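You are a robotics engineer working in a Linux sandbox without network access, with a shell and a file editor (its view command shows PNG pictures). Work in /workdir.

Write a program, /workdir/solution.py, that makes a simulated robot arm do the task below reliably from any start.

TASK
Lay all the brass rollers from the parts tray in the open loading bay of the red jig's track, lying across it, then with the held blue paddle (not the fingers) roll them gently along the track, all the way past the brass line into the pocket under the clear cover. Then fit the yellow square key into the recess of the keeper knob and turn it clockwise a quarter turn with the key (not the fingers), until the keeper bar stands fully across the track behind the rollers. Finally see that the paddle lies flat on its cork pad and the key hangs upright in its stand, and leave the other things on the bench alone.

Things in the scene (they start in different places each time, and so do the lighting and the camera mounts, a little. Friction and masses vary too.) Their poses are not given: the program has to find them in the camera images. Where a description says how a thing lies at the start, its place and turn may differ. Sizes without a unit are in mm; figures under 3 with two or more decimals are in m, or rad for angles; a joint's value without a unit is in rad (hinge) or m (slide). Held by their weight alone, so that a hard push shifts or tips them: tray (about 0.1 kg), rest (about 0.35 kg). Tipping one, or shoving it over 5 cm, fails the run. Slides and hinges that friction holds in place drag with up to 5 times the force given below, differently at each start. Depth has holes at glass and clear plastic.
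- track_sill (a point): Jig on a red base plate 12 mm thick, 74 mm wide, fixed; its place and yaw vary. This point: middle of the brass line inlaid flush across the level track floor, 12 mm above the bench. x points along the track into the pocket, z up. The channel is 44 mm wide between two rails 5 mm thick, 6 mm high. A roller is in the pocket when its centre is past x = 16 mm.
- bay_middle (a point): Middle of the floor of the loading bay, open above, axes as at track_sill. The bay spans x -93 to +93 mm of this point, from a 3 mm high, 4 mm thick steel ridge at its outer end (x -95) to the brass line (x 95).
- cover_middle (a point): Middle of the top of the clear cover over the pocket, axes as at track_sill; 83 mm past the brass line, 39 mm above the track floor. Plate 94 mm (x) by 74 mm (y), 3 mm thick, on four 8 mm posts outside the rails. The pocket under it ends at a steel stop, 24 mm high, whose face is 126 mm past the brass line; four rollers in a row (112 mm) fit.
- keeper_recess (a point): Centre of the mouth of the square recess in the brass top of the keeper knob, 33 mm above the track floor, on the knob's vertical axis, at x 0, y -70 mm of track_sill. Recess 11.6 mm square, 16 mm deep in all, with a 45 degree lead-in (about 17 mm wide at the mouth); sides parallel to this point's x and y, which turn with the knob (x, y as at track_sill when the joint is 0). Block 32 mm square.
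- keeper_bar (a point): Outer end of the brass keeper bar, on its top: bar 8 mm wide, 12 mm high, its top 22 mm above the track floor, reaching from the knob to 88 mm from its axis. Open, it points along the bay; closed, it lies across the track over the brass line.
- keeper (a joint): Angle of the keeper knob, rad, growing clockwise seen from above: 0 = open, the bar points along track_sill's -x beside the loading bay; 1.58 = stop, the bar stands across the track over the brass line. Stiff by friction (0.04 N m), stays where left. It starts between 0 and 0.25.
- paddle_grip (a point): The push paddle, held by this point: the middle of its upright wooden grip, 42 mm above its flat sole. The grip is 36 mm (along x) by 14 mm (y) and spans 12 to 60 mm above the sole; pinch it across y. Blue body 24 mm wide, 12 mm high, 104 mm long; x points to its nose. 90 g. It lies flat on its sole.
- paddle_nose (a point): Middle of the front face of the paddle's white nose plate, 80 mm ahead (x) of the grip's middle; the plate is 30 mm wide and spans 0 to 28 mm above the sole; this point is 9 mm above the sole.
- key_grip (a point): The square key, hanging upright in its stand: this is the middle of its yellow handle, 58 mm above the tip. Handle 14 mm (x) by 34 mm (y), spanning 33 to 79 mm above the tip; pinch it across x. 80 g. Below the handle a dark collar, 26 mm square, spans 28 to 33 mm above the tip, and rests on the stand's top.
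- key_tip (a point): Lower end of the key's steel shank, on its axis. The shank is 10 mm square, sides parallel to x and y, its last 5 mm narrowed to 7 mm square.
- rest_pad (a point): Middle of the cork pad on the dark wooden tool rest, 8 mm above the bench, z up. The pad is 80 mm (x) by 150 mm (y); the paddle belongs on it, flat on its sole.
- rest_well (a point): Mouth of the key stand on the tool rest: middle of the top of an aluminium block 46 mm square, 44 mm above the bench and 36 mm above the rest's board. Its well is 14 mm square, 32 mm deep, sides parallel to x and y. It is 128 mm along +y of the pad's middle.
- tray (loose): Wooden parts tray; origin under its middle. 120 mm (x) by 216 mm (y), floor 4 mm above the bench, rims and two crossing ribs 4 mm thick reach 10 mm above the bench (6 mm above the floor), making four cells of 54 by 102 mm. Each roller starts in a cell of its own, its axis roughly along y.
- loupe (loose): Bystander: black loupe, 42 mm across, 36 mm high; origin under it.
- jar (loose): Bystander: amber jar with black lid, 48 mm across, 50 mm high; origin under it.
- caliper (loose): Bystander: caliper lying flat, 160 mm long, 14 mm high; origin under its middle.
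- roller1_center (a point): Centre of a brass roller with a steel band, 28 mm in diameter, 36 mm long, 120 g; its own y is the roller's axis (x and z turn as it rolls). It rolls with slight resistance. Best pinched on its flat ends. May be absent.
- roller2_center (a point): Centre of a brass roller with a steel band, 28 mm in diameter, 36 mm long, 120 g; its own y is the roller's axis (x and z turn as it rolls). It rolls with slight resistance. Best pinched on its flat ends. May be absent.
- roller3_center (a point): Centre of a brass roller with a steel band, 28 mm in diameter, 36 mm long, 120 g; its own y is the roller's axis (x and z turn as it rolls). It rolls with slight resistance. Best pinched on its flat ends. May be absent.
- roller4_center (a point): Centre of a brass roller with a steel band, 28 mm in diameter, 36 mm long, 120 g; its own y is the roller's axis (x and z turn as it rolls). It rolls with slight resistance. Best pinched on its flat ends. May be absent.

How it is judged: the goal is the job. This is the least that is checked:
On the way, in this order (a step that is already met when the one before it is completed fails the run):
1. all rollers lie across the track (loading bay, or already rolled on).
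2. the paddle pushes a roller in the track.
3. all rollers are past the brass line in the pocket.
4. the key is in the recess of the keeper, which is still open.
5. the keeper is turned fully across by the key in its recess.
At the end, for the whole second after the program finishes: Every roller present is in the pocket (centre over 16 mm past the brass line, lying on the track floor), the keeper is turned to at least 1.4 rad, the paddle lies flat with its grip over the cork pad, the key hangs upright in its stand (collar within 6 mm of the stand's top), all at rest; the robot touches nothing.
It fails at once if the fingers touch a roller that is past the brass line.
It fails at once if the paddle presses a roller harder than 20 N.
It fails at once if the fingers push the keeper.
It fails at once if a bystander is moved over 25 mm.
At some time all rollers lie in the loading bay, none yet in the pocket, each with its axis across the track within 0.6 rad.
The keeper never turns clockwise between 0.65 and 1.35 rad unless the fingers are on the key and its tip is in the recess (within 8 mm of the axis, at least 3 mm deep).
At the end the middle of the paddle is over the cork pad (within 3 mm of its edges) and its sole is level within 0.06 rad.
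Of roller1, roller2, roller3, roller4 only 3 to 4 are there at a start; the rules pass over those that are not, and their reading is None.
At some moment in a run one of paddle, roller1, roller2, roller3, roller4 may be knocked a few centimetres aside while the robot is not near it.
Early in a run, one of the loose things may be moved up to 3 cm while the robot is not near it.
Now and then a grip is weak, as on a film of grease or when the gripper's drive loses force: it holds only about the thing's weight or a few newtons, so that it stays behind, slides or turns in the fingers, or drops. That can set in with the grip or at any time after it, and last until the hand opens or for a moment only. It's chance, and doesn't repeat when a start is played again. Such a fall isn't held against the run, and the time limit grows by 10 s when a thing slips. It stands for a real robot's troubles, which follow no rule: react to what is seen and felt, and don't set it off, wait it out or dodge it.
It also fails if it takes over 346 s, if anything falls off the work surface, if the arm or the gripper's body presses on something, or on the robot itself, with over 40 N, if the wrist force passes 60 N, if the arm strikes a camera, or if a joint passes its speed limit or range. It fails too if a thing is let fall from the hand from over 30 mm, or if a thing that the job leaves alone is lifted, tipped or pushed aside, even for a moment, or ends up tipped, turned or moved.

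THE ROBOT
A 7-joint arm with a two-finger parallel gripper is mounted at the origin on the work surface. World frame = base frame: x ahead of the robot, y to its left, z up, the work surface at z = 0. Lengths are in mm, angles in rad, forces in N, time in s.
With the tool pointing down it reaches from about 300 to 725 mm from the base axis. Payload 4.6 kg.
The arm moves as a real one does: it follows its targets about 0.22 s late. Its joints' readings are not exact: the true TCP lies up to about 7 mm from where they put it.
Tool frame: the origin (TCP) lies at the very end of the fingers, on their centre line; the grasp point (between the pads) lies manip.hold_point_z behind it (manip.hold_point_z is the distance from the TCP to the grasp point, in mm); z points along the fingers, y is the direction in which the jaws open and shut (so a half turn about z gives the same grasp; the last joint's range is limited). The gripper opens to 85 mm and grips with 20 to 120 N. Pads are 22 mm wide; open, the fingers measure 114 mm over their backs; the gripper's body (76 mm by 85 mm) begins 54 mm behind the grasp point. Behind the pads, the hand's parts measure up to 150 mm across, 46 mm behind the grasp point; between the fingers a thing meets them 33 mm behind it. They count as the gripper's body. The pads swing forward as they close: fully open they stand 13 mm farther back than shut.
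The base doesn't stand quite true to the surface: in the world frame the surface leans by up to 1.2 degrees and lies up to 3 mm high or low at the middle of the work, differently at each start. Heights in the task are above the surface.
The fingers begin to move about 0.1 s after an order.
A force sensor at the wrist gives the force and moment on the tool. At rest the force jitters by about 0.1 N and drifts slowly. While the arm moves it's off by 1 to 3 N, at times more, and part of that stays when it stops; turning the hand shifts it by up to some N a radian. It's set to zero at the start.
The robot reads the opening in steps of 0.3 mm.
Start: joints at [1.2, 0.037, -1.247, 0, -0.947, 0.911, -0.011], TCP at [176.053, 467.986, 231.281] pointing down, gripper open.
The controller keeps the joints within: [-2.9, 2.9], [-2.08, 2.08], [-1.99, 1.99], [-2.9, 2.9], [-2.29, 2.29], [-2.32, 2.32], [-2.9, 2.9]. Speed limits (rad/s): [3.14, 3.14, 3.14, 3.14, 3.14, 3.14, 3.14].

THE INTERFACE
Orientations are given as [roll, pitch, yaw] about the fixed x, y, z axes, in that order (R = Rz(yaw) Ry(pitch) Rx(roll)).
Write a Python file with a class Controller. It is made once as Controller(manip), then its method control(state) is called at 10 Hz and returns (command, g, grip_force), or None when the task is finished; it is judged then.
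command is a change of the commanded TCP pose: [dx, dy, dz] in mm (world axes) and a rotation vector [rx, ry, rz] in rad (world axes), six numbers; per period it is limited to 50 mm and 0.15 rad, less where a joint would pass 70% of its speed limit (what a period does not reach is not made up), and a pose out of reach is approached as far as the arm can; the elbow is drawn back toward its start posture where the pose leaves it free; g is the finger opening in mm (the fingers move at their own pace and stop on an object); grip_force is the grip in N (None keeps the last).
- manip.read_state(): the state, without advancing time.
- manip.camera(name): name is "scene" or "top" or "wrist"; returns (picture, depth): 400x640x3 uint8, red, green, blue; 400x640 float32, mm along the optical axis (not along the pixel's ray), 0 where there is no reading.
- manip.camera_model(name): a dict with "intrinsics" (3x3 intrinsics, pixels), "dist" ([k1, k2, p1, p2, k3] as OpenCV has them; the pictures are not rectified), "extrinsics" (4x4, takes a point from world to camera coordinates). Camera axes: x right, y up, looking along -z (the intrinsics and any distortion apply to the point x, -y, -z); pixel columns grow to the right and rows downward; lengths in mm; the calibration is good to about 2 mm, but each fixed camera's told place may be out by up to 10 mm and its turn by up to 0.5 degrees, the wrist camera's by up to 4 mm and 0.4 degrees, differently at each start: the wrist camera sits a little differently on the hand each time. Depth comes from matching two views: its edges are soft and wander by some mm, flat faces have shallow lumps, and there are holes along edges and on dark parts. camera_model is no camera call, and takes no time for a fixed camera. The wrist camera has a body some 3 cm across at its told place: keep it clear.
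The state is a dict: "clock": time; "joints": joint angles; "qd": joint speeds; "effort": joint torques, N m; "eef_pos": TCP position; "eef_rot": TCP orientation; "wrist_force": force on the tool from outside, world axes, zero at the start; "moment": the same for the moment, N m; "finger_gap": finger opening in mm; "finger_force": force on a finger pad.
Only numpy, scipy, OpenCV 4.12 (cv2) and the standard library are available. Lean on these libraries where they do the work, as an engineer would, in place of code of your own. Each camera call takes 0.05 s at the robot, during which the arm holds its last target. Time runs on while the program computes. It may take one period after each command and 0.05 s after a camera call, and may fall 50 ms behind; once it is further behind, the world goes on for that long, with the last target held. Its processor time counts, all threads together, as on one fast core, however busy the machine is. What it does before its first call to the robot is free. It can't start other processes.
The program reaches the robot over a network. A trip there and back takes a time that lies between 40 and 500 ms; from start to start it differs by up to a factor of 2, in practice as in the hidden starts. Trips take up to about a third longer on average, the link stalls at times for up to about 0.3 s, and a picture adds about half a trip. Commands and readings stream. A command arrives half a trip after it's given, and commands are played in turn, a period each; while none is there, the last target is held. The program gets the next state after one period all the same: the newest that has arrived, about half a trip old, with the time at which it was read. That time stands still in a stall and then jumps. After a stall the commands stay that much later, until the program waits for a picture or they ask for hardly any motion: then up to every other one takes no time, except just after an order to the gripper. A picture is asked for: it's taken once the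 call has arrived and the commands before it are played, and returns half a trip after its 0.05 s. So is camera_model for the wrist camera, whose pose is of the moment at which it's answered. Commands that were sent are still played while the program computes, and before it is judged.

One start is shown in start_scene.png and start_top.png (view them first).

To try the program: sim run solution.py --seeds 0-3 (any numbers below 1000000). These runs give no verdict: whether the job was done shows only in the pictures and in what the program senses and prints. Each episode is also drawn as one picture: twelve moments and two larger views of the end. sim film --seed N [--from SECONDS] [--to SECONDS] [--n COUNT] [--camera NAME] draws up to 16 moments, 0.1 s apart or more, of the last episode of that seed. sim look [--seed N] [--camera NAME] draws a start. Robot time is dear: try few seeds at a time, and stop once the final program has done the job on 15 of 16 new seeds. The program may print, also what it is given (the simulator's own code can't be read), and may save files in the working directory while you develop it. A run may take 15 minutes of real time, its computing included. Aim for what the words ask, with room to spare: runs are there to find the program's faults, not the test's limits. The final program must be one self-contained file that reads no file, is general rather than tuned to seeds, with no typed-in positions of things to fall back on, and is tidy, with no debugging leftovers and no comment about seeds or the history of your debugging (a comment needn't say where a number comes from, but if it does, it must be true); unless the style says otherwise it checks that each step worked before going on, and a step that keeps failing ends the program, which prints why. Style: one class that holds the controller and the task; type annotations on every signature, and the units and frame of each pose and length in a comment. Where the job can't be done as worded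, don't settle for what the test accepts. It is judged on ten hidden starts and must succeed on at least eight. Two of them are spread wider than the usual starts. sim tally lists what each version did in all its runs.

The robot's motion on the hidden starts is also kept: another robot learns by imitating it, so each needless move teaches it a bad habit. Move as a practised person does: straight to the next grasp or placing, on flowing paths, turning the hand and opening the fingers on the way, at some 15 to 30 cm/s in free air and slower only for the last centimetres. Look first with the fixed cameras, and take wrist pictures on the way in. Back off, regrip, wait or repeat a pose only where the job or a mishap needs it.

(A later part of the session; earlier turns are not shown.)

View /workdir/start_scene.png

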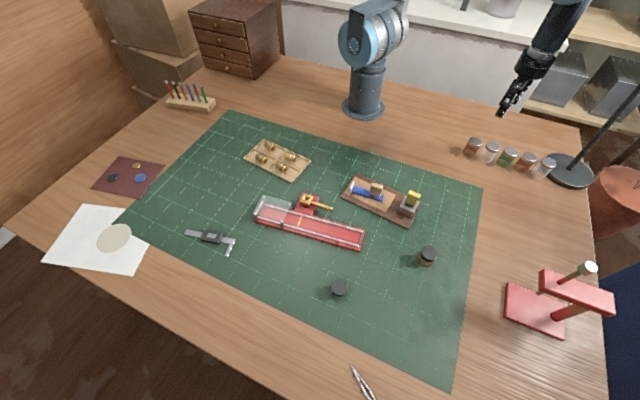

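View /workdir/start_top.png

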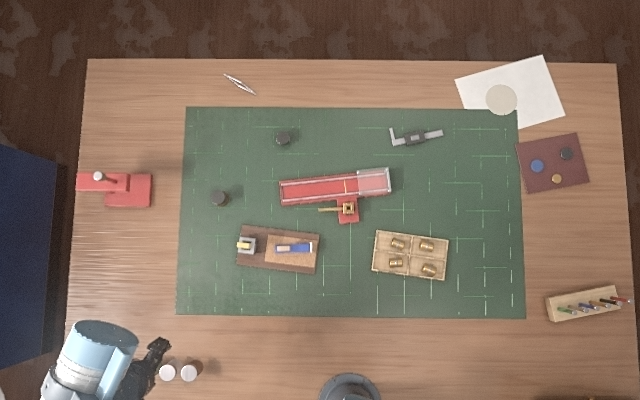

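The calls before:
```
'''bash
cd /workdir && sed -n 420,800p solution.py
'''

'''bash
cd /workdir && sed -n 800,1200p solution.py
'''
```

```text
        """Count the points (mm, world) in the way of the hand at a TCP pose (world) and gap (mm)."""
        local = self._apply(np.linalg.inv(tool), points)
        parts = [(-12, 12, gap / 2, gap / 2 + 8.5, -14, -1), (-12, 12, gap / 2, gap / 2 + 15, -52, -14),
                 (-21, 21, 0, gap / 2 + 38, -110, -52), (-42, 42, 0, 48, -250, -73), (40, 110, 0, 45, -170, -120)]
        local[:, 1] = np.abs(local[:, 1])
        return int(np.sum(self._box_distance(np.array(parts, float), local) < 1.5))

    def _look_at(self, name: str, pose: Array, standoff: float) -> Steps:
        """Travel to standoff (mm) over the grasp of a thing at pose (world) and look."""
        tool, width, _ = min(self._grasps(name, pose), key=lambda way: self._effort(way[0]) + way[2])
        gap, solids = width + OPENINGS[name][0], self._solids(name)
        over = self._level(tool[:3, 3], self._height(tool[:3, 3]) + standoff, self._split(tool)[2]) @ POINTING_DOWN
        while self._clashes(solids, over @ self._pose((0.0, 0.0, 30.0)), gap):
            over[2, 3] += 15.0
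        yield from self._travel(over, gap=gap)
        return (yield from self._look(wanted=(name,), sink=True))

    def _choose_grasp(self, view: View, name: str, pose: Array) -> tuple[Array, float, float]:
        """Easiest clear grasp of a thing at pose (world): TCP pose (world), width and opening (mm)."""
        seen = view["points"][view["scene"] & (view["height"] > 2.5)][::3]
        seen = seen[np.linalg.norm(seen - pose[:3, 3], axis=1) < 220.0]
        seen, known = seen[self._distance(name, pose, seen) > 4.0], self._solids(name)
        known = np.vstack([known, self._apply(pose, self.skins[name][0])])
        if name != "roller" and pose[2, 2] < 0.7:  # a leaning hand reaches beyond the wrist picture
            clutter = self._clutter(20.0)
            known = np.vstack([known, clutter[self._distance(name, pose, clutter) > 45.0]])
        ways = [(self._effort(tool) + awkward + 3.0 / room, tool, width, width + room)
                for (tool, width, awkward), room in product(self._grasps(name, pose), OPENINGS[name])]
        for cost, tool, width, gap in sorted(ways, key=lambda way: way[0]):
            stages = [tool] + [tool @ self._pose((0.0, 0.0, -35.0))] * bool(tool[2, 2] > -0.95)
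            if cost < 12.0 and all(self._clashes(seen, stage, gap) < 6 and not self._clashes(known, stage, gap)
                                   for stage in stages):
                return tool, width, gap
        raise RuntimeError(f"the fingers have no room around the {name}")

    def _grasp(self, view: View, name: str, pose: Array) -> Steps:
        """Come down on a thing at pose (world), close on it and check that it is held."""
        tool, width, self.gap = self._choose_grasp(view, name, pose)
        aligned = 22.0 if name == "roller" else 40.0  # the last stretch, with the thing between the pads, mm
        vias = [tool[:3, 3] - tool[:3, 2] * (aligned + 12.0)]
        if tool[2, 2] > -0.95 or np.linalg.norm((tool - self.target)[:2, 3]) > 45.0:
            above = max(self._height(self.target[:3, 3]), 115.0 if tool[2, 2] > -0.95 else 80.0) - self._height(vias[0])
            vias.insert(0, vias[0] + max(above, 1.0) * self._up())
            aligned += above
        yield from self._glide(vias, tool, finish=8.0, aligned=aligned)
        yield from self._settle(7.0)
        opening = self.gap
        self.gap, self.grip_force = max(width - 12.0, 0.0), GRIP_FORCE[name]
        if name == "paddle":
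            yield from self._wait(1)
            self._check_behind_bay()  # while the fingers close
        for _ in range(15):
            yield from self._wait(1)
            if self.state["finger_gap"] < width + 2.5:
                break
        self.way_out = [tool[:3, 3] + (42.0 if name == "key" else 22.0) * self._up()]
        if self.state["finger_gap"] > width + 4.0:
            self.gap = opening
            yield from self._wait(4)
            raise RuntimeError(f"the fingers do not close on the {name}")
        self.rollers = [other for other in self.rollers if other is not pose]
        self.holding, self.held_width, self.picked = name, width, pose
        self.held = np.linalg.inv(tool) @ pose

    def _put_back(self, name: str, pose: Array) -> None:
        """Note that a thing is out of the hand and should be at pose (world)."""
        self.holding = None
        if name == "roller":
            self.rollers.append(pose)
        else:
            self.poses[name] = pose

    def _tool_for(self, pose: Array) -> Array:
        """TCP pose (world) that brings the held thing to pose (world)."""
        if self.holding != "roller":
            return pose @ np.linalg.inv(self.held)
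        held = self.held @ self._pose(turn=(0, self._roll_to_level(), 0))
        tools = [pose @ self._pose(turn=(0, 0, yaw)) @ np.linalg.inv(held) for yaw in (0.0, np.pi)]
        return min(tools, key=self._effort)

    def _roll_to_level(self) -> float:  # rad about the held roller's axis that puts the hand on top
        return float(np.arctan2(-self.held[2, 0], -self.held[2, 2]))

    def _carry_over(self, pose: Array, standoff: float, place: str, sink: bool = True) -> Steps:
        """Carry the held thing to standoff (mm) over pose (world), and locate the place afresh."""
        over = self._tool_for(pose)
        over[:3, 3] += standoff * self._up()
        yield from self._travel(over)
        view = yield from self._look(sink=sink)
        if place not in view["located"]:
            yield from self._glide([], self._pose(50.0 * self._up()) @ self.target)
            yield from self._look()
            raise RuntimeError(f"the {place} cannot be made out")

    def _set_down(self, pose: Array) -> Steps:
        """Lower the held thing to just over pose (world) and let go."""
        tool = self._tool_for(pose)
        tool[:3, 3] += 1.0 * self._up()
        yield from self._glide([tool[:3, 3] + 30.0 * self._up()], tool, finish=8.0, finish_speed=40.0, aligned=18.0)
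        yield from self._settle(3.5)
        yield from self._release()

    def _release(self) -> Steps:
        roller = self.holding == "roller"
        self._put_back(self.holding, self.target @ self.held)
        self.gap = max(self.held_width, self.state["finger_gap"]) + (9.0 if roller else 20.0)
        self.way_out = [self.target[:3, 3] - self.target[:3, 2] * (24.0 if roller else 40.0)]
        yield from self._wait(2)

    def _side_step(self, force: Array) -> Array:
        """Move (mm, world) that gives way to the level part of a force (N, world)."""
        side = force - self._up() * (force @ self._up())
        size = np.linalg.norm(side)
        return side * min(0.03 * max(size - 2.0, 0.0), 0.5) / max(size, 1e-6)

    def _insert(self, mouth: Array, depth: float) -> Steps:
        """Feed the key from pose mouth (world) depth mm into its hole, yielding sideways."""
        tool, up = self._tool_for(mouth), mouth[:3, 2]
        yield from self._glide([tool[:3, 3] + 14.0 * up], tool, finish=4.0, finish_speed=22.0, aligned=6.0, stop=False)
        self.way_out = [tool[:3, 3] + 12.0 * up]
        fed = 0.0  # mm
        for _ in range(50):
            force = self.state["wrist_force"] - self.free_force
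            feed = min((1.5 if fed < 13.0 else 3.5) * np.clip(1.0 - force @ up / 8.0, -0.5, 1.0), depth - fed)
            fed += feed
            yield from self._step(self._pose(self._side_step(force) - feed * up) @ self.target)
            reached = (tool[:3, 3] - self.state["eef_pos"]) @ up
            if reached > depth - 3.0 and force @ up < 8.0 and fed > depth - 0.5:
                self.way_out = [self.target[:3, 3] + (depth + 12.0) * up]
                return
        raise RuntimeError("the key does not go in")

    def _twist(self, angle: float) -> Steps:
        """Turn the key by angle (rad) clockwise about its shank, or until the keeper's stop is felt."""
        up, rest_moment = self._up(), self.state["moment"].copy()
        left, rate = abs(angle), 0.03  # rad, rad per period
        while left > 1e-3 and (self.state["moment"] - rest_moment) @ up < 0.35:
            if self.state["finger_gap"] > self.held_width + 5.0:  # the key is prising a weak grip open
                break
            rate = min(rate + 0.03, 0.11, max(0.25 * left, 0.03 if angle > 0 else 0.06), left)
            left -= rate
            tip = self._pose((self.target @ self.held)[:3, 3])
            turn = tip @ self._pose(turn=-np.sign(angle) * rate * up) @ np.linalg.inv(tip)
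            give = self._pose(self._side_step((self.state["wrist_force"] - self.free_force) * 0.5))
            yield from self._step(give @ turn @ self.target)
        self.way_out = [self.target[:3, 3] + (KEY_ENGAGED + 12.0) * up]

    # ------------------------------------------------------------------ motion

    def _step(self, target: Array) -> Steps:
        """Command one period's move to a TCP pose (world); notice if the held thing is gone."""
        turn = Rotation.from_matrix(target[:3, :3] @ self.target[:3, :3].T).as_rotvec()
        command = np.concatenate([target[:3, 3] - self.target[:3, 3], turn])
        self.target = target
        yield command, self.gap, self.grip_force
        if self.holding and self.state["finger_gap"] < self.held_width - 6.0:
            name, fallen = self.holding, self._tool_pose(self.state) @ self.held
            if np.linalg.norm((fallen - self.picked)[:2, 3]) < 45.0:
                fallen = self.picked
            else:  # a guess, high enough for the next picture to take in where it may have bounced
                fallen = self._level(fallen[:3, 3], 60.0, self._yaw(fallen))
            self._put_back(name, fallen)
            self.way_out = [self.target[:3, 3] + 20.0 * self._up()] * bool(self._height(self.target[:3, 3]) < 70.0)
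            raise RuntimeError(f"the {name} slipped out of the fingers")

    def _wait(self, periods: int) -> Steps:
        for _ in range(periods):
            yield from self._step(self.target)

    def _settle(self, tolerance: float, sink: bool = False) -> Steps:
        """Let the arm catch up to within tolerance (mm, turns counted at a 150 mm lever).

        With sink the hand goes on down meanwhile, and its lag in height does not count.
        """
        for period in range(15):
            tool = self._tool_pose(self.state)
            lag = np.linalg.norm((self.target - tool)[:2 if sink else 3, 3])
            if lag + 150.0 * Rotation.from_matrix(self.target[:3, :3].T @ tool[:3, :3]).magnitude() < tolerance:
                return
            yield from self._step(self._pose((0.0, 0.0, -SINK * PERIOD * (sink and period < 5))) @ self.target)
        self.target = self._tool_pose(self.state)  # the arm did not get there: go on from where it is

    def _travel(self, goal: Array, gap: float | None = None) -> Steps:
        """Arc through free air to a TCP pose (world); the fingers go to gap (mm) on the way."""
        here, end, solids = self.target[:3, 3], goal[:3, 3], self._solids(self.holding)[::5]
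        lead, self.way_out = self.way_out, []
        hang = 0.0  # of the held thing below the TCP, mm
        if self.holding:
            skin = self._apply(self.held, self.skins[self.holding][0][::5])
            hang = max(-np.min(skin @ tool[2, :3]) for tool in (self.target, goal))
            load = self._apply(self.target, skin)
            beside = KDTree(load[:, :2]).query(solids[:, :2], distance_upper_bound=25.0)[0] < 25.0
            rise = np.max(solids[beside, 2], initial=-np.inf) - load[:, 2].min()  # to clear its neighbours, mm
            if rise > (lead[-1][2] - here[2] if lead else 0.0):
                lead = [here + rise * self._up()]
        start = lead[-1] if lead else here
        line = np.linspace(start, end, 41)
        reach = 100.0 if self.holding == "paddle" else 50.0  # of the hand and its load from the path, mm
        near = KDTree(line[:, :2]).query(solids[:, :2], distance_upper_bound=reach)[0] < reach
        cruise = np.max(self._height(solids[near]), initial=BYSTANDER_HEIGHT) + hang + 16.0
        vias = list(lead)
        span = np.linalg.norm(end[:2] - start[:2])
        if span > 40.0:
            if self._height(start) < cruise:
                vias = lead[:-1] + [start + (cruise - self._height(start)) * self._up()]
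            inner = line[np.argmin(np.linalg.norm(line[:, :2], axis=1))].copy()
            if np.linalg.norm(inner[:2]) < min(INNER_REACH, *np.linalg.norm(line[[0, -1], :2], axis=1) - 10.0):
                inner[:2] *= (INNER_REACH + 30.0) / np.linalg.norm(inner[:2])
                vias.append(inner + max(cruise - self._height(inner), 0.0) * self._up())
            if self._height(end) < cruise - 8.0:
                vias.append(end + (cruise - self._height(end)) * self._up())
        clear = np.linalg.norm(start - self.target[:3, 3])
        yield from self._glide(vias, goal, clear=clear, gap=gap)

    def _glide(self, vias: Sequence[Array], goal: Array, speed: float = FAST, finish: float = 0.0,
               finish_speed: float = SLOW, clear: float = 0.0, aligned: float = 0.0, gap: float | None = None,
               limit: float = BUMP_FORCE, stop: bool = True, pivot: Array | None = None) -> Steps:
        """Move to a TCP pose (world) past via points (mm, world), with the corners rounded.

        The hand turns after the first `clear` mm and before the last `aligned` mm; the last
        `finish` mm go at finish_speed (mm/s). A force over limit (N) backs the hand off.
        The path is that of the TCP, or of the origin of pivot (a pose in the tool frame).
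        """
        lever = np.zeros(3) if pivot is None else pivot[:3, 3]
        corners = [self._apply(self.target, lever), *vias, self._apply(goal, lever)]
        path = [corners[0]]
        share = np.linspace(0.0, 1.0, 12)[:, None]
        for index in range(1, len(corners) - 1):
            before, corner, after = path[-1], corners[index], corners[index + 1]
            room = np.linalg.norm(before - corner) - (clear if index == 1 else 0.0)
            entry = corner + (before - corner) * np.clip(room, 0.0, 90.0) / max(np.linalg.norm(before - corner), 1e-6)
            leave = corner + (after - corner) * min(0.5, 60.0 / max(np.linalg.norm(after - corner), 1e-6))
            path.extend((1 - share) ** 2 * entry + 2 * share * (1 - share) * corner + share ** 2 * leave)
        path = np.array([*path, corners[-1]])
        along = np.concatenate([[0.0], np.cumsum(np.linalg.norm(np.diff(path, axis=0), axis=1) + 1e-4)])
        length = along[-1]
        marks = np.linspace(0.0, length, 200)  # mm along the path
        first, last = self._split(self.target), self._split(goal)
        turn_from = min(0.8 * clear, 0.5 * length)
        turn_to = max(length - aligned, turn_from + 0.3 * length)
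        phase = np.clip((marks - turn_from) / (turn_to - turn_from), 0.0, 1.0)
        phase = 0.5 * phase + 0.25 * (1.0 - np.cos(np.pi * phase))
        sweep = np.linalg.norm((last - first) * (2.0, 2.0, 1.0))  # tilting swings the whole wrist
        pace = np.minimum(speed, TURN_RATE / (sweep * np.gradient(phase, marks) + 1e-9))
        pace[marks > length - finish] = np.minimum(pace, finish_speed)[marks > length - finish]
        pace[0], pace[-1] = 0.0, (0.0 if stop else finish_speed)
        pace = np.sqrt(np.min(pace ** 2 + 2 * ACCELERATION * np.abs(marks[:, None] - marks), axis=1))
        times = np.concatenate([[0.0], np.cumsum(2 * np.diff(marks) / (pace[1:] + pace[:-1]))])
        limit += np.linalg.norm(self.state["wrist_force"] - self.free_force)
        trail = [self.target]
        for time in np.linspace(0.0, times[-1], int(np.ceil(times[-1] / PERIOD)) + 1)[1:]:
            mark = np.interp(time, times, marks)
            if gap is not None and mark >= min(clear, length):
                self.gap = gap
            point = [np.interp(mark, along, path[:, axis]) for axis in range(3)]
            trail.append(self._join(point, first + (last - first) * np.interp(mark, marks, phase)) @ self._pose(-lever))
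            yield from self._step(trail[-1])
            if np.linalg.norm(self.state["wrist_force"] - self.free_force) > limit:
                for pose in trail[-3:-12:-2]:
                    yield from self._step(pose)
                yield from self._settle(3.0)
                raise RuntimeError("the hand ran into something")

    # ------------------------------------------------------------------ pictures

    def _lens(self, camera: str) -> dict[str, Array]:
        """Intrinsics, pixel rays (unit depth) and told pose (world) of a camera, OpenCV axes."""
        if camera not in self.lenses:
            model = self.manip.camera_model(camera)
            pixels = np.mgrid[:400, :640][::-1].reshape(2, -1).T.astype(np.float32)
            rays = cv2.undistortPoints(pixels[:, None].copy(), model["intrinsics"], model["dist"])
            self.lenses[camera] = {**model, "pose": np.linalg.inv(model["extrinsics"]) @ POINTING_DOWN,
                                   "rays": cv2.convertPointsToHomogeneous(rays).reshape(400, 640, 3)}
        return self.lenses[camera]

    def _view(self, camera: str, picture: tuple[Array, Array], pose: Array) -> View:
        """Points (mm, world), heights (mm) and colour masks of a picture from camera pose (world)."""
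        lens, (rgb, depth) = self._lens(camera), picture
        depth = cv2.medianBlur(depth, 3)
        points = cv2.transform(lens["rays"] * depth[..., None], pose[:3])
        smooth = cv2.blur(depth, (3, 3))
        slope = cv2.magnitude(cv2.Sobel(smooth, -1, 1, 0), cv2.Sobel(smooth, -1, 0, 1)) / 8
        sound = (depth > 0) & (slope < 3.0 * depth / lens["intrinsics"][0, 0])  # not a blurred edge
        sample = points[::6, ::6][sound[::6, ::6]].astype(float)
        reach = np.linalg.norm(sample[:, :2] - pose[:2, 3], axis=1) < max(pose[2, 3], 280.0)
        sample = sample[reach & (np.abs(sample[:, 2]) < 35.0)]
        if len(sample) < 200:
            raise RuntimeError(f"the {camera} camera does not see the bench")
        rows = np.column_stack([sample[:, :2], np.ones(len(sample))])
        plane = self.bench + (0.0, 0.0, np.percentile(sample[:, 2] - rows @ self.bench, 15))
        for below in (12.0, 12.0, 8.0, 6.0, 4.0, 3.0, 2.0, 2.0):  # the bench is the lowest surface
            above = sample[:, 2] - rows @ plane
            on = (above > -below) & (above < 2.0)
            plane = np.linalg.lstsq(rows[on], sample[on, 2], rcond=None)[0]
        height = cv2.transform(points, np.array([[-plane[0], -plane[1], 1.0, -plane[2]]]))
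        hsv = cv2.cvtColor(rgb, cv2.COLOR_RGB2HSV)

        def colour(hue_from: int, hue_to: int, saturation: int, value: int) -> Array:
            return cv2.inRange(hsv, (hue_from, saturation, value), (hue_to, 255, 255)) > 0

        return {"lens": lens, "pose": pose, "rgb": rgb, "depth": depth,
                "nearest": cv2.erode(depth, np.ones((5, 5), np.uint8)), "points": points, "height": height, "plane": plane,
                "sound": sound, "scene": sound, "located": {"bench"}, "red": colour(0, 4, 75, 60) | colour(170, 180, 75, 60),
                "brass": colour(9, 30, 60, 40), "paddle": colour(102, 122, 70, 50), "key": colour(22, 36, 60, 90)}

    def _fixed_view(self, camera: str) -> View:
        """A fixed camera's view, cut to the arm's reach and set down on the known bench plane."""
        view = self._view(camera, self.manip.camera(camera), self._lens(camera)["pose"])
        points, height = view["points"], view["height"]
        points[..., 2] = height + points[..., :2] @ self.bench[:2] + self.bench[2]
        radius = np.hypot(points[..., 0], points[..., 1])
        view["scene"] = (view["depth"] > 0) & (radius > 260) & (radius < 860) & (height > -15) & (height < 110)
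        view["scene"] &= (points[..., 0] > 0.45 * radius) & (np.abs(points[..., 1]) < 500)
        return view

    def _set_wrist_camera(self) -> None:
        """Correct the told mount so that the open pads are seen where they are known to be."""
        picture = self.manip.camera("wrist")
        tool = self._tool_pose(self.state)
        self.mount = np.linalg.inv(tool) @ self._lens("wrist")["pose"]
        view = self._view("wrist", picture, tool @ self.mount)
        self.bench = view["plane"]
        local = cv2.transform(view["points"], np.linalg.inv(tool)[:3])
        x, y, z = np.moveaxis(local, -1, 0)
        half_gap, front_x, top_z = 42.6, 11.0, -51.5  # faces of the open pads, mm, tool frame
        fingers = (view["depth"] > 0) & (np.abs(np.abs(y) - half_gap) < 16.0) & (np.abs(x) < 18.0)
        x, y, z = x[fingers], y[fingers], z[fingers]
        pads = (z > -44.0) & (z < -24.0)
        middle = np.mean([np.median(y[pads & (np.abs(x) < 3.5) & (np.abs(side * y - half_gap) < 6.0)])
                          for side in (1, -1)])
        outward = np.abs(y - middle) - half_gap
        front = np.median(x[pads & (outward > 2.0) & (outward < 5.5) & (x > 3.0)])
        top = np.median(z[(np.abs(x - front + 5.0) < 2.5) & (np.abs(outward - 2.5) < 2.0) & (np.abs(z - top_z) < 8.0)])
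        error = np.array([front - front_x, middle, top - top_z])  # mm, tool frame
        if np.linalg.norm(error) < 10.0:
            self.mount[:3, 3] -= error
            self.bench[2] += error[2]

    def _survey(self) -> None:
        """Find everything roughly in the top camera's picture."""
        self._set_wrist_camera()
        view = self._fixed_view("top")
        red = self._blobs(view, view["red"] & (view["height"] < 22.0), closing=5)
        keys = self._blobs(view, view["height"] > 60.0)
        if not red or not keys:
            raise RuntimeError("the top camera does not show the jig and the key")
        red = np.vstack([blob for blob in red if np.linalg.norm(blob.mean(axis=0) - red[0].mean(axis=0)) < 170.0])
        middle, yaw = self._axis(red)
        guesses = [self._level(middle, FLOOR_HEIGHT, yaw + flip + 0.12) @ self._pose((68.0, 10.0, 0.0))
                   for flip in (0.0, np.pi)]
        fits = [self._fit("jig", guess, red, MOVE_FLAT, (12.0, 4.0)) for guess in guesses]
        covers = [self._pixels(view, self._apply(jig, self.skins["cover"][0])) for jig in fits]
        self.poses["jig"] = fits[np.argmax([np.mean(view["depth"][cover[:2]] == 0) for cover in covers])]
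        self.poses["keeper"] = self.poses["jig"] @ self._pose(RECESS, (0, 0, -0.12))
        self._spot_tool(view, "paddle")
        if "paddle" not in self.poses:
            raise RuntimeError("the top camera does not show the paddle")
        pad = self._apply(self.poses["paddle"], np.array([PADDLE_MIDDLE_X, 0.0, 0.0]))
        key = max(keys, key=lambda blob: np.max(self._height(blob)) * (np.linalg.norm(blob[0] - pad) < 220.0))
        well = key.mean(axis=0)
        yaw = np.arctan2(*(well - pad)[1::-1]) - np.pi / 2
        self.poses["rest"] = self._level(well, PAD_HEIGHT, yaw) @ self._pose((0.0, -WELL[1], 0.0))
        self.poses["key"] = self.poses["rest"] @ self._pose(np.subtract(WELL, (0.0, 0.0, KEY_SEATED)))
        self._spot_rollers(view)
        # One roller's turn is unsure at this distance, but they all lie much the same way.
        yaw = np.angle(sum(np.exp(2j * self._yaw(roller)) for roller in self.rollers)) / 2
        self.rollers = [self._level(roller[:3, 3], self._height(roller[:3, 3]), yaw) for roller in self.rollers]
        self.roller_count = int(np.clip(len(self.rollers), 3, 4))

    def _check_behind_bay(self) -> None:
        """Note what stands in line with the track beyond the bay's outer end."""
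        view = self._fixed_view("scene")
        red = view["points"][view["scene"] & view["red"] & (view["height"] < 22.0)]
        jig = self._fit("jig", self.poses["jig"], red, MOVE_FLAT, (10.0, 3.0))  # as this camera has it
        raised = cv2.erode((view["scene"] & (view["height"] > 14.0)).astype(np.uint8), np.ones((2, 2), np.uint8))
        points = self._apply(np.linalg.inv(jig), view["points"][(raised > 0) & (view["height"] < 60.0)])
        self.behind_bay = points[(points[:, 0] < -198.0) & (np.abs(points[:, 1]) < 26.0)]

    def _clutter(self, height: float) -> Array:
        """Points (mm, world) over a height (mm) in the fixed cameras' pictures, below the raised hand."""
        points = []
```

```text
        points = []
        for view in map(self._fixed_view, ("top", "scene")):
            raised = (view["scene"] & view["sound"] & (view["height"] > height) & (view["height"] < 60.0)).astype(np.uint8)
            points.append(view["points"][cv2.erode(raised, np.ones((2, 2), np.uint8)) > 0])
        return np.vstack(points).astype(float)

    def _spot_missing(self) -> None:
        for camera in ("top", "scene"):
            view = self._fixed_view(camera)
            for name in ("paddle", "key"):
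                if name not in self.poses:
                    self._spot_tool(view, name)
            if len(self.rollers) < self.roller_count:
                self._spot_rollers(view)

    def _spot_tool(self, view: View, name: str) -> None:
        """Rough pose of the paddle or key from its colour in a fixed camera's view."""
        blobs = self._blobs(view, view[name] & (view["height"] > 4.0), closing=3)
        if name == "key":  # glints on brass are yellow too
            brass = [self.poses["keeper"], *self.rollers]
            blobs = [blob for blob in blobs if all(np.linalg.norm(blob.mean(axis=0) - pose[:3, 3]) > 25.0 for pose in brass)]
        if blobs and len(blobs[0]) >= 25:
            middle, yaw = self._axis(blobs[0])
            yaw = np.arctan2(-abs(np.sin(yaw)), np.cos(yaw) * -np.sign(np.sin(yaw)))
            sole = max(np.median(self._height(blobs[0])) - 12.0, 0.0)
            self.poses[name] = self._level(middle, sole, yaw) @ self._pose((-42.0 * (name == "paddle"), 0.0, 0.0))

    def _spot_rollers(self, view: View) -> None:
        """Add the brass lumps in a fixed camera's view that nothing known accounts for."""
        raised = view["height"] > 17.0
        for blob, brass in zip(*self._blobs(view, raised, tally=view["brass"])):
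            middle, yaw = self._axis(blob)
            top = np.percentile(self._height(blob), 90)
            known = [np.min(self._distance(name, pose, middle[None])) < 22.0
                     for name, pose in self.poses.items() if name in ("keeper", "paddle", "key")]
            known += [np.linalg.norm((roller[:3, 3] - middle)[:2]) < 32.0 for roller in self.rollers]
            compact = len(blob) >= 25 and np.percentile(np.linalg.norm((blob - middle)[:, :2], axis=1), 90) < 27.0
            if compact and brass > 0.45 and 21.0 < top < 60.0 and not any(known):
                self.rollers.append(self._level(middle, max(top - 13.0, ROLLER_RADIUS), yaw - np.pi / 2))

    def _blobs(self, view: View, mask: Array, closing: int = 1, tally: Array | None = None) -> Any:
        """Points (mm, world) of each patch of a mask, largest first; with tally, its share in each."""
        mask = mask & view["scene"]
        joined = cv2.morphologyEx(mask.astype(np.uint8), cv2.MORPH_CLOSE, np.ones((closing, closing), np.uint8))
        _, labels, stats, _ = cv2.connectedComponentsWithStats(joined)
        order = [k + 1 for k in np.argsort(-stats[1:, cv2.CC_STAT_AREA])[:16] if stats[k + 1, cv2.CC_STAT_AREA] >= 8]
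        labels, points = labels[mask], view["points"][mask].astype(float)
        blobs = [points[labels == k] for k in order]
        return blobs if tally is None else (blobs, [tally[mask][labels == k].mean() for k in order])

    def _look(self, wanted: Sequence[str] = (), sink: bool = False, free_air: bool = True) -> Steps:
        """Take a wrist picture as the arm arrives and update everything that it shows.

        With sink, the hand keeps descending where an earlier picture has fixed the bench's height,
        which then tells how high the camera was. A wanted tool that does not show counts as lost.
        """
        reaches = [np.linalg.norm((point - self.target[:3, 3])[:2]) for point, _ in self.stations]
        plumb = self.target[2, 2] < -0.98
        bench = self.stations[np.argmin(reaches)][1] if sink and plumb and min(reaches, default=np.inf) < 135.0 else None
        yield from self._settle(3.5, sink=bench is not None)
        before = self.state
        picture = self.manip.camera("wrist")
        self.state = self.manip.read_state()
        if free_air:
            self.free_force = self.state["wrist_force"].copy()
        # The picture is taken between the two readings, when the arm has nearly reached the second.
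        first, last = self._tool_pose(before), self._tool_pose(self.state)
        tool = self._join(0.2 * first[:3, 3] + 0.8 * last[:3, 3], 0.2 * self._split(first) + 0.8 * self._split(last))
        view = self._interpret(picture, tool, bench, wanted)
        if bench is None and plumb:
            self.stations.append((tool[:3, 3], self.bench))
        return view

    def _interpret(self, picture: tuple[Array, Array], tool: Array, bench: Array | None, wanted: Sequence[str]) -> View:
        """Update the poses from a wrist picture with the TCP at pose tool (world) over a bench plane."""
        view = self._view("wrist", picture, tool @ self.mount)
        if bench is not None:
            rise = float((bench - view["plane"]) @ (*tool[:2, 3], 1.0))  # mm
            tool = self._pose((0.0, 0.0, rise)) @ tool
            view["pose"] = tool @ self.mount
            view["points"][..., 2] += rise
            view["plane"][2] += rise
        self.bench = view["plane"]
        x, y, z = cv2.split(cv2.transform(view["points"], np.linalg.inv(tool)[:3]))
        hand = (z < -48.0) | ((z < 8.0) & (np.abs(x) < 14.0) & (np.abs(y) > self.state["finger_gap"] / 2 - 1.5))
        hand |= (z < -20.0) & (np.abs(x) < 24.0) & (np.abs(y) > self.state["finger_gap"] / 2 + 4.0)
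        view["scene"] = view["sound"] & ~hand & (np.hypot(x, y) < 330.0)
        # What is left unexplained shrinks as each known thing claims its points.
        spare = view["scene"] & (view["height"] > 3.0)
        if self.holding:
            points = view["points"][spare & (z < 70.0) & (np.hypot(x, y) < 110.0) & (view["height"] > 16.0)]
            self._fit_held(view, tool, points)
            self._claim(view, spare, self.holding, tool @ self.held, 4.0)
        self._fit_jig(view, spare, tool)
        self._fit_rest(view, spare, tool)
        for name in ("key", "paddle"):
            if name != self.holding:
                self._fit_tool(view, spare, name, name in wanted)
        self._fit_rollers(view, spare)
        return view

    def _claim(self, view: View, spare: Array, name: str, pose: Array, margin: float) -> None:
        """Strike from the mask spare the points within margin (mm) of a thing at pose (world)."""
        index = np.flatnonzero(spare)
        spare.flat[index[self._near(name, pose, view["points"].reshape(-1, 3)[index], margin)]] = False

    def _fit_held(self, view: View, tool: Array, points: Array) -> None:
        """Follow the held thing's slide and turn between the pads; points: mm, world."""
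        grasp = tool @ self._pose((0.0, 0.0, -self.manip.hold_point_z))
        free = (0, 2) if self.holding == "roller" else (0, 2, 4)
        best, best_score = tool @ self.held, -np.inf
        for slide, swing in product((0.0, 14.0), (0.0,) if self.holding == "roller" else (0.0, -0.35, 0.35, -0.7, 0.7)):
            guess = grasp @ self._pose((0.0, 0.0, slide), (0, swing, 0)) @ np.linalg.inv(grasp) @ tool @ self.held
            pose = self._fit(self.holding, guess, points, free, (5.0, 1.5), frame=grasp)
            seen, refuted = self._match(view, self.holding, pose)
            if seen - refuted > best_score + 0.03:
                best, best_score = pose, seen - refuted
            if refuted < 0.06 * seen:
                break
        if best_score > 0.05:
            self.held = np.linalg.inv(tool) @ best

    def _is_over(self, name: str, tool: Array, margin: float) -> bool:  # tool: TCP pose, world; margin: mm
        below = np.array([[*tool[:2, 3], self.poses[name][2, 3]]])
        return bool(self._distance(name, self.poses[name], below)[0] < margin)

    def _fit_fixture(self, view: View, spare: Array, name: str, guess: Array, flats: Array) -> Array | None:
        """Pose (world) of the jig or rest near a guess (world), from its flat faces, the mask flats."""
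        for x, y in ((0, 0), (25, 0), (-25, 0), (0, 25), (0, -25)):
            pose = self._fit(name, guess @ self._pose((x, y, 0.0)), view["points"][flats], MOVE_FLAT, (14.0, 7.0, 3.0))
            pose = self._fit(name, pose, view["points"][spare], MOVE_LEVEL, (1.5,), count=2000)
            seen, refuted = self._match(view, name, pose)
            if seen > 0.04 and refuted < 0.09 * seen and abs(self._height(pose[:3, 3]) - self._height(guess[:3, 3])) < 3.0:
                view["located"].add(name)
                return pose
        return None

    def _fit_jig(self, view: View, spare: Array, tool: Array) -> None:  # tool: TCP pose, world
        old, angle = self.poses["jig"], self._keeper_angle()
        jig = self._level(old[:3, 3], FLOOR_HEIGHT, self._yaw(old))
        if self._is_over("jig", tool, 60.0):
            floor = spare & (np.abs(view["height"] - FLOOR_HEIGHT) < 1.5)
            red = floor & view["red"]
            fitted = self._fit_fixture(view, spare, "jig", jig, red if red.sum() > 3000 else floor)
            if fitted is not None:
                jig = fitted @ self._pose((self._brass_line(view, fitted), 0.0, 0.0))
        self.rollers = [roller if self._roller_place(roller) == "loose" else jig @ self._in_jig(roller)
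                        for roller in self.rollers]
        self.poses["jig"] = jig
        self._claim(view, spare, "jig", jig, 3.0)
        if "jig" in view["located"]:
            # The bar's top is the flat strip, at its height, that runs out from the knob's axis.
            knob = np.linalg.inv(jig @ self._pose(RECESS))
            x, y, z = self._apply(knob, view["points"][spare & (np.abs(view["height"] - FLOOR_HEIGHT - 22.0) < 4.0)]).T
            on_top = (np.abs(z + 11.0) < 1.8) & (np.hypot(x, y) > 26.0) & (np.hypot(x, y) < 86.0)
            bearing, radius = np.arctan2(y, -x)[on_top], np.hypot(x, y)[on_top]
            angles = np.arange(-0.04, 1.66, 0.02)
            on_bar = np.abs(bearing - angles[:, None]) * radius < 5.0
            for index in np.argsort(-on_bar.sum(axis=1))[:12]:
                if on_bar[index].sum() < 60:
                    break
                found = float(np.mean(bearing[on_bar[index]]))
                seen, refuted = self._match(view, "keeper", jig @ self._pose(RECESS, (0, 0, -found)))
                if refuted < 0.1:
                    angle = found
                    break
        self.poses["keeper"] = jig @ self._pose(RECESS, (0, 0, -angle))
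        self._claim(view, spare, "keeper", self.poses["keeper"], 5.0)

    def _brass_line(self, view: View, jig: Array) -> float:
        """Where the brass line shows along the track (mm, frame of pose jig), or 0 if it does not."""
        along = np.arange(-9.0, 9.1, 0.25)
        floor = self._apply(jig, np.array([(x, y, 0.0) for y in np.arange(-15.0, 16.0, 2.0) for x in along]))
        rows, columns, depth, inside = self._pixels(view, floor)
        if not inside.all():
            return 0.0
        _, green, blue = view["rgb"][rows, columns].astype(float).T
        bare = (np.abs(view["depth"][rows, columns] - depth) < 4.0).reshape(-1, len(along))
        if bare.sum(axis=0).min() < 4:
            return 0.0
        yellowness = ((green - blue).reshape(bare.shape) * bare).sum(axis=0) / bare.sum(axis=0)
        yellowness -= np.median(yellowness)
        line = np.maximum(yellowness - 0.4 * yellowness.max(), 0.0)
        return float(along @ line / line.sum()) if yellowness.max() > 15.0 else 0.0

    def _fit_rest(self, view: View, spare: Array, tool: Array) -> None:  # tool: TCP pose, world
        old = self.poses["rest"]
        rest = self._level(old[:3, 3], PAD_HEIGHT, self._yaw(old))
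        if self._is_over("rest", tool, 45.0):
            flats = (np.abs(view["height"] - PAD_HEIGHT) < 1.2) | (np.abs(view["height"] - PAD_HEIGHT - WELL[2]) < 1.5)
            fitted = self._fit_fixture(view, spare, "rest", rest, spare & flats & ~view["red"])
            rest = rest if fitted is None else fitted
        for name in ("paddle", "key"):
            if name in self.poses and self._near("rest", old, self.poses[name][None, :3, 3], 5.0)[0]:
                self.poses[name] = rest @ np.linalg.inv(old) @ self.poses[name]
        self.poses["rest"] = rest
        self._claim(view, spare, "rest", rest, 2.5)

    def _fit_tool(self, view: View, spare: Array, name: str, wanted: bool) -> None:
        """Fit the paddle or key where it was; failing that, wherever its colour shows."""
        points = view["points"][spare]

        def judged(guess: Array, free: Sequence[int]) -> tuple[float, Array]:  # poses: world
            pose = self._fit(name, guess, points, free, (6.0, 1.5))
            seen, refuted = self._match(view, name, pose)
            return seen - 2.0 * refuted, pose

        fits = []
        if name in self.poses:
            if not wanted and self._match(view, name, self.poses[name])[1] < 0.12:
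                self._claim(view, spare, name, self.poses[name], 8.0)
                return
            fits = [judged(self.poses[name], MOVE_LEVEL)]
        if not fits or fits[0][0] < 0.5:
            fits += [judged(guess, MOVE_FREE) for guess in self._tool_guesses(view, spare, name)]
        score, pose = max(fits, key=lambda fit: fit[0], default=(0.0, np.eye(4)))
        if score > 0.2 and np.cos(0.2) < pose[:3, 2] @ self._up() < np.cos(0.01):
            level = judged(self._level(pose[:3, 3], self._height(pose[:3, 3]), self._yaw(pose)), MOVE_LEVEL)
            score, pose = level if level[0] > score - 0.05 else (score, pose)
        if score > (0.3 if wanted else 0.45):
            self.poses[name] = pose
            self._claim(view, spare, name, pose, 4.0)
        elif wanted:
            self.poses.pop(name, None)

    def _tool_guesses(self, view: View, spare: Array, name: str) -> list[Array]:
        """Poses (world) that the paddle or key may have, upright or toppled, given its colour."""
        guesses = []
        if name == "key":
            guesses = [self.poses[socket] @ self._pose(tip, (0, 0, yaw)) for yaw in (0.0, np.pi / 2)
                       for socket, tip in (("keeper", (0, 0, -16.0)), ("rest", np.subtract(WELL, (0, 0, KEY_SEATED))))]
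            guesses = [guess for guess in guesses if self._match(view, name, guess)[0] > 0.1]
        for blob in self._blobs(view, spare & view[name], closing=9)[:2 if name == "key" else 1]:
            if len(blob) < 150:
                break
            middle, yaw = self._axis(blob)
            top = np.percentile(self._height(blob), 75)
            if name == "paddle":
                lies = [((0, 0, 0), (38.0, 0, 12.0)), ((np.pi / 2, 0, 0), (26.0, 12.0, 6.0)),
                        ((-np.pi / 2, 0, 0), (26.0, -12.0, 6.0))]
                yaws = (0.0, np.pi)
            else:
                lies = [((0, -np.pi / 2, 0), (7.0, 0, 56.0)), ((np.pi / 2, 0, 0), (0, 17.0, 56.0))]
                yaws = np.arange(4) * np.pi / 2
            guesses += [self._level(middle, top, yaw + extra) @ self._pose(turn=turn) @ self._pose(np.negative(face))
                        for extra, (turn, face) in product(yaws, lies)]
        return guesses

    def _fit_rollers(self, view: View, spare: Array) -> None:
        """Fit a cylinder under each brass crest."""
        height = np.where(spare, cv2.medianBlur(view["height"], 5), 0.0).astype(np.float32)
        pixel = (view["pose"][2, 3] - 30.0) / view["lens"]["intrinsics"][0, 0]  # mm
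        window = np.ones((2 * int(11.0 / pixel) + 1,) * 2, np.uint8)
        crest = (height > 22.0) & (height > cv2.dilate(height, window) - 3.5)
        points = view["points"][spare & (view["height"] > 12.0)]
        found = []
        for blob, brass in zip(*self._blobs(view, crest, tally=view["brass"])):
            if brass < 0.3 or not 120.0 < len(blob) * pixel ** 2 < 1300.0:
                continue
            middle, yaw = self._axis(blob)
            if np.linalg.norm((middle - self.poses["keeper"][:3, 3])[:2]) < 31.0:
                continue  # the knob is brass too, and of a roller's size
            top = np.percentile(self._height(blob), 80)
            guesses = [self._level(middle, top - ROLLER_RADIUS, yaw + turn) for turn in (np.pi / 2, 0.0)]
            guesses.append(self._level(middle, top - ROLLER_LENGTH / 2, 0.0) @ self._pose(turn=(np.pi / 2, 0, 0)))
            for guess in guesses:
                roller = self._fit("roller", guess, points, (0, 1, 2, 3, 5), (2.0, 1.0), count=350)
                seen, refuted = self._match(view, "roller", roller)
                close = self._distance("roller", roller, blob)
                if seen > 0.5 and refuted < 0.06 and np.mean(np.abs(close) < 1.2) > 0.85:
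                    if all(np.linalg.norm((other - roller)[:3, 3]) > 22.0 for other in found):
                        found.append(roller @ self._pose(turn=(0, np.arctan2(roller[2, 0], roller[2, 2]), 0)))
                    break
        view["rollers"] = found
        self._track_rollers(view, found)

    def _track_rollers(self, view: View, found: list[Array]) -> None:
        """Merge the rollers found in a view (poses, world) with the earlier sightings."""
        self.roller_count = min(max(self.roller_count, len(found) + (self.holding == "roller")), 4)
        apart = np.array([[np.linalg.norm((new - old)[:3, 3]) for old in self.rollers] for new in found])
        apart = apart.reshape(len(found), len(self.rollers))  # mm
        pairs = {old: new for new, old in zip(*linear_sum_assignment(np.minimum(apart, 30.0))) if apart[new, old] < 26.0}
        moved = [new for new in range(len(found)) if new not in pairs.values()]
        rollers, unseen = [found[new] for new in moved], []
        for old, roller in enumerate(self.rollers):
            place = self._roller_place(roller)
            if old in pairs:
                from_afar = place != "loose" and "jig" not in view["located"] and apart[pairs[old], old] < 9.0
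                rollers.append(roller if from_afar else found[pairs[old]])
            elif place == "pocket" or self._match(view, "roller", roller)[1] < 0.4:
                unseen.append((apart[moved, old].min(initial=np.inf), old))
        # With more sightings than rollers, those nearest to one that has moved are out of date.
        surplus = len(rollers) + len(unseen) + (self.holding == "roller") - self.roller_count
        self.rollers = rollers + [self.rollers[old] for rank, (distance, old) in enumerate(sorted(unseen))
                                  if rank >= surplus or distance > 110.0]

    # ------------------------------------------------------------------ shapes

    @staticmethod
    def _box_distance(boxes: Array, points: Array) -> Array:
        """Signed distance (mm) from points to a union of boxes given in the same frame."""
        beyond = [np.maximum(boxes[:, 2 * k, None] - points[:, k], points[:, k] - boxes[:, 2 * k + 1, None])
                  for k in range(3)]
        outside = np.sqrt(sum(np.maximum(side, 0.0) ** 2 for side in beyond))
        return (outside + np.minimum(np.maximum.reduce(beyond), 0.0)).min(axis=0)

    def _distance(self, name: str, pose: Array, points: Array) -> Array:
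        """Signed distance (mm) from points (world) to the surface of a thing at pose (world)."""
        local = (points - pose[:3, 3]) @ pose[:3, :3]
        if name != "roller":
            return self._box_distance(self.boxes[name], local)
        radial = np.hypot(local[:, 0], local[:, 2]) - ROLLER_RADIUS
        axial = np.abs(local[:, 1]) - ROLLER_LENGTH / 2
        return np.hypot(np.maximum(radial, 0.0), np.maximum(axial, 0.0)) + np.minimum(np.maximum(radial, axial), 0.0)

    def _near(self, name: str, pose: Array, points: Array, margin: float) -> Array:
        """Mask of the points (world) within margin (mm) of a thing at pose (world)."""
        skin = self._apply(pose, self.skins[name][0])
        low, high = skin.min(axis=0) - margin - 2.0, skin.max(axis=0) + margin + 2.0
        near = (points[:, 0] > low[0]) & (points[:, 0] < high[0]) & (points[:, 1] > low[1]) & (points[:, 1] < high[1])
        near[near] = self._distance(name, pose.astype(np.float32), points[near]) < margin
        return near

    def _sample_skin(self, name: str) -> tuple[Array, Array]:
        """Points (mm) on a thing's surface and their normals, in its own frame."""
        pitch = 5.0 if name in ("jig", "cover", "rest") else 2.5
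        grid = np.mgrid[-200.3:160:pitch, -103.3:160:pitch, -33.3:85:pitch].reshape(3, -1).T
        distance = self._distance(name, np.eye(4), grid)
        grid, distance = grid[np.abs(distance) < pitch / 2], distance[np.abs(distance) < pitch / 2]
        normals = np.column_stack([self._distance(name, np.eye(4), grid + 0.01 * axis) - distance for axis in np.eye(3)])
        normals /= np.linalg.norm(normals, axis=1, keepdims=True) + 1e-12
        return grid - normals * distance[:, None], normals

    def _fit(self, name: str, pose: Array, points: Array, free: Sequence[int], scales: Sequence[float],
             frame: Array | None = None, count: int = 600) -> Array:
        """Move a thing from pose (world) onto points (mm, world), at ever finer scales (mm).

        It may move along the free axes of frame (world), which is its own frame by default.
        """
        for scale in scales:
            near = points[::max(len(points) // (8 * count), 1)] if scale > 2.0 else points
            near = near[self._near(name, pose, near, 3.0 * scale)]
            if len(near) < 30:
                break
            near = near[::max(len(near) // count, 1)].astype(float)
            axes = pose if frame is None else frame
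            within = np.linalg.inv(axes) @ pose

            def moved(values: Array) -> Array:  # values: mm, turns as mm at a 50 mm lever
                twist = np.zeros(6)
                twist[list(free)] = values
                return axes @ self._pose(twist[:3], twist[3:] / 50.0) @ within

            def misfit(values: Array) -> Array:  # mm; a weak pull keeps unseen directions still
                return np.concatenate([self._distance(name, moved(values), near), 0.1 * values])

            pose = moved(least_squares(misfit, np.zeros(len(free)), loss="soft_l1", f_scale=0.4 * scale,
                                       max_nfev=10, ftol=2e-3, x_scale=4.0 * scale).x)
        return pose

    def _pixels(self, view: View, points: Array) -> tuple[Array, Array, Array, Array]:
        """Rows, columns and depths (mm) of those points (mm, world) in a picture, and which they are."""
        local, lens = (points - view["pose"][:3, 3]) @ view["pose"][:3, :3], view["lens"]
        pixels = cv2.projectPoints(local, np.zeros(3), np.zeros(3), lens["intrinsics"], lens["dist"])[0][:, 0]
        inside = np.all((pixels >= 0) & (pixels < (639, 399)), axis=1) & (np.abs(local[:, :2]).max(axis=1) < 1.5 * local[:, 2])
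        columns, rows = np.rint(pixels[inside]).astype(int).T
        return rows, columns, local[inside, 2], inside

    def _match(self, view: View, name: str, pose: Array) -> tuple[float, float]:
        """Shares of the near side of a thing at pose (world) that a view confirms and refutes."""
        points, normals = self._apply(pose, self.skins[name][0]), self.skins[name][1] @ pose[:3, :3].T
        sight = view["pose"][:3, 3] - points
        facing = np.sum(sight * normals, axis=1) / np.linalg.norm(sight, axis=1)
        points, weight = points[facing > 0.3], facing[facing > 0.3]
        rows, columns, depth, inside = self._pixels(view, points)
        share = weight[inside] / weight.sum()
        return (float(share[np.abs(view["depth"][rows, columns] - depth) < 3.5].sum()),
                float(share[view["nearest"][rows, columns] - depth > 5.0].sum()))

    # ------------------------------------------------------------------ frames

    @staticmethod
    def _pose(shift: Sequence[float] = (0.0, 0.0, 0.0), turn: Sequence[float] = (0.0, 0.0, 0.0)) -> Array:
        """Pose from a shift (mm) and a rotation vector (rad)."""
        pose = np.eye(4)
        pose[:3, :3], pose[:3, 3] = cv2.Rodrigues(np.array(turn, float))[0], shift
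        return pose

    @staticmethod
    def _apply(pose: Array, points: Array) -> Array:  # points: mm, from the pose's own frame
        return points @ pose[:3, :3].T + pose[:3, 3]

    @staticmethod
    def _yaw(pose: Array) -> float:  # rad, of the x axis seen from above
        return float(np.arctan2(pose[1, 0], pose[0, 0]))

    @staticmethod
    def _axis(points: Array) -> tuple[Array, float]:  # middle (mm, world) and yaw of the long axis
        longest = np.linalg.eigh(np.cov(points[:, :2].T))[1][:, 1]
        return points.mean(axis=0), float(np.arctan2(longest[1], longest[0]))
```

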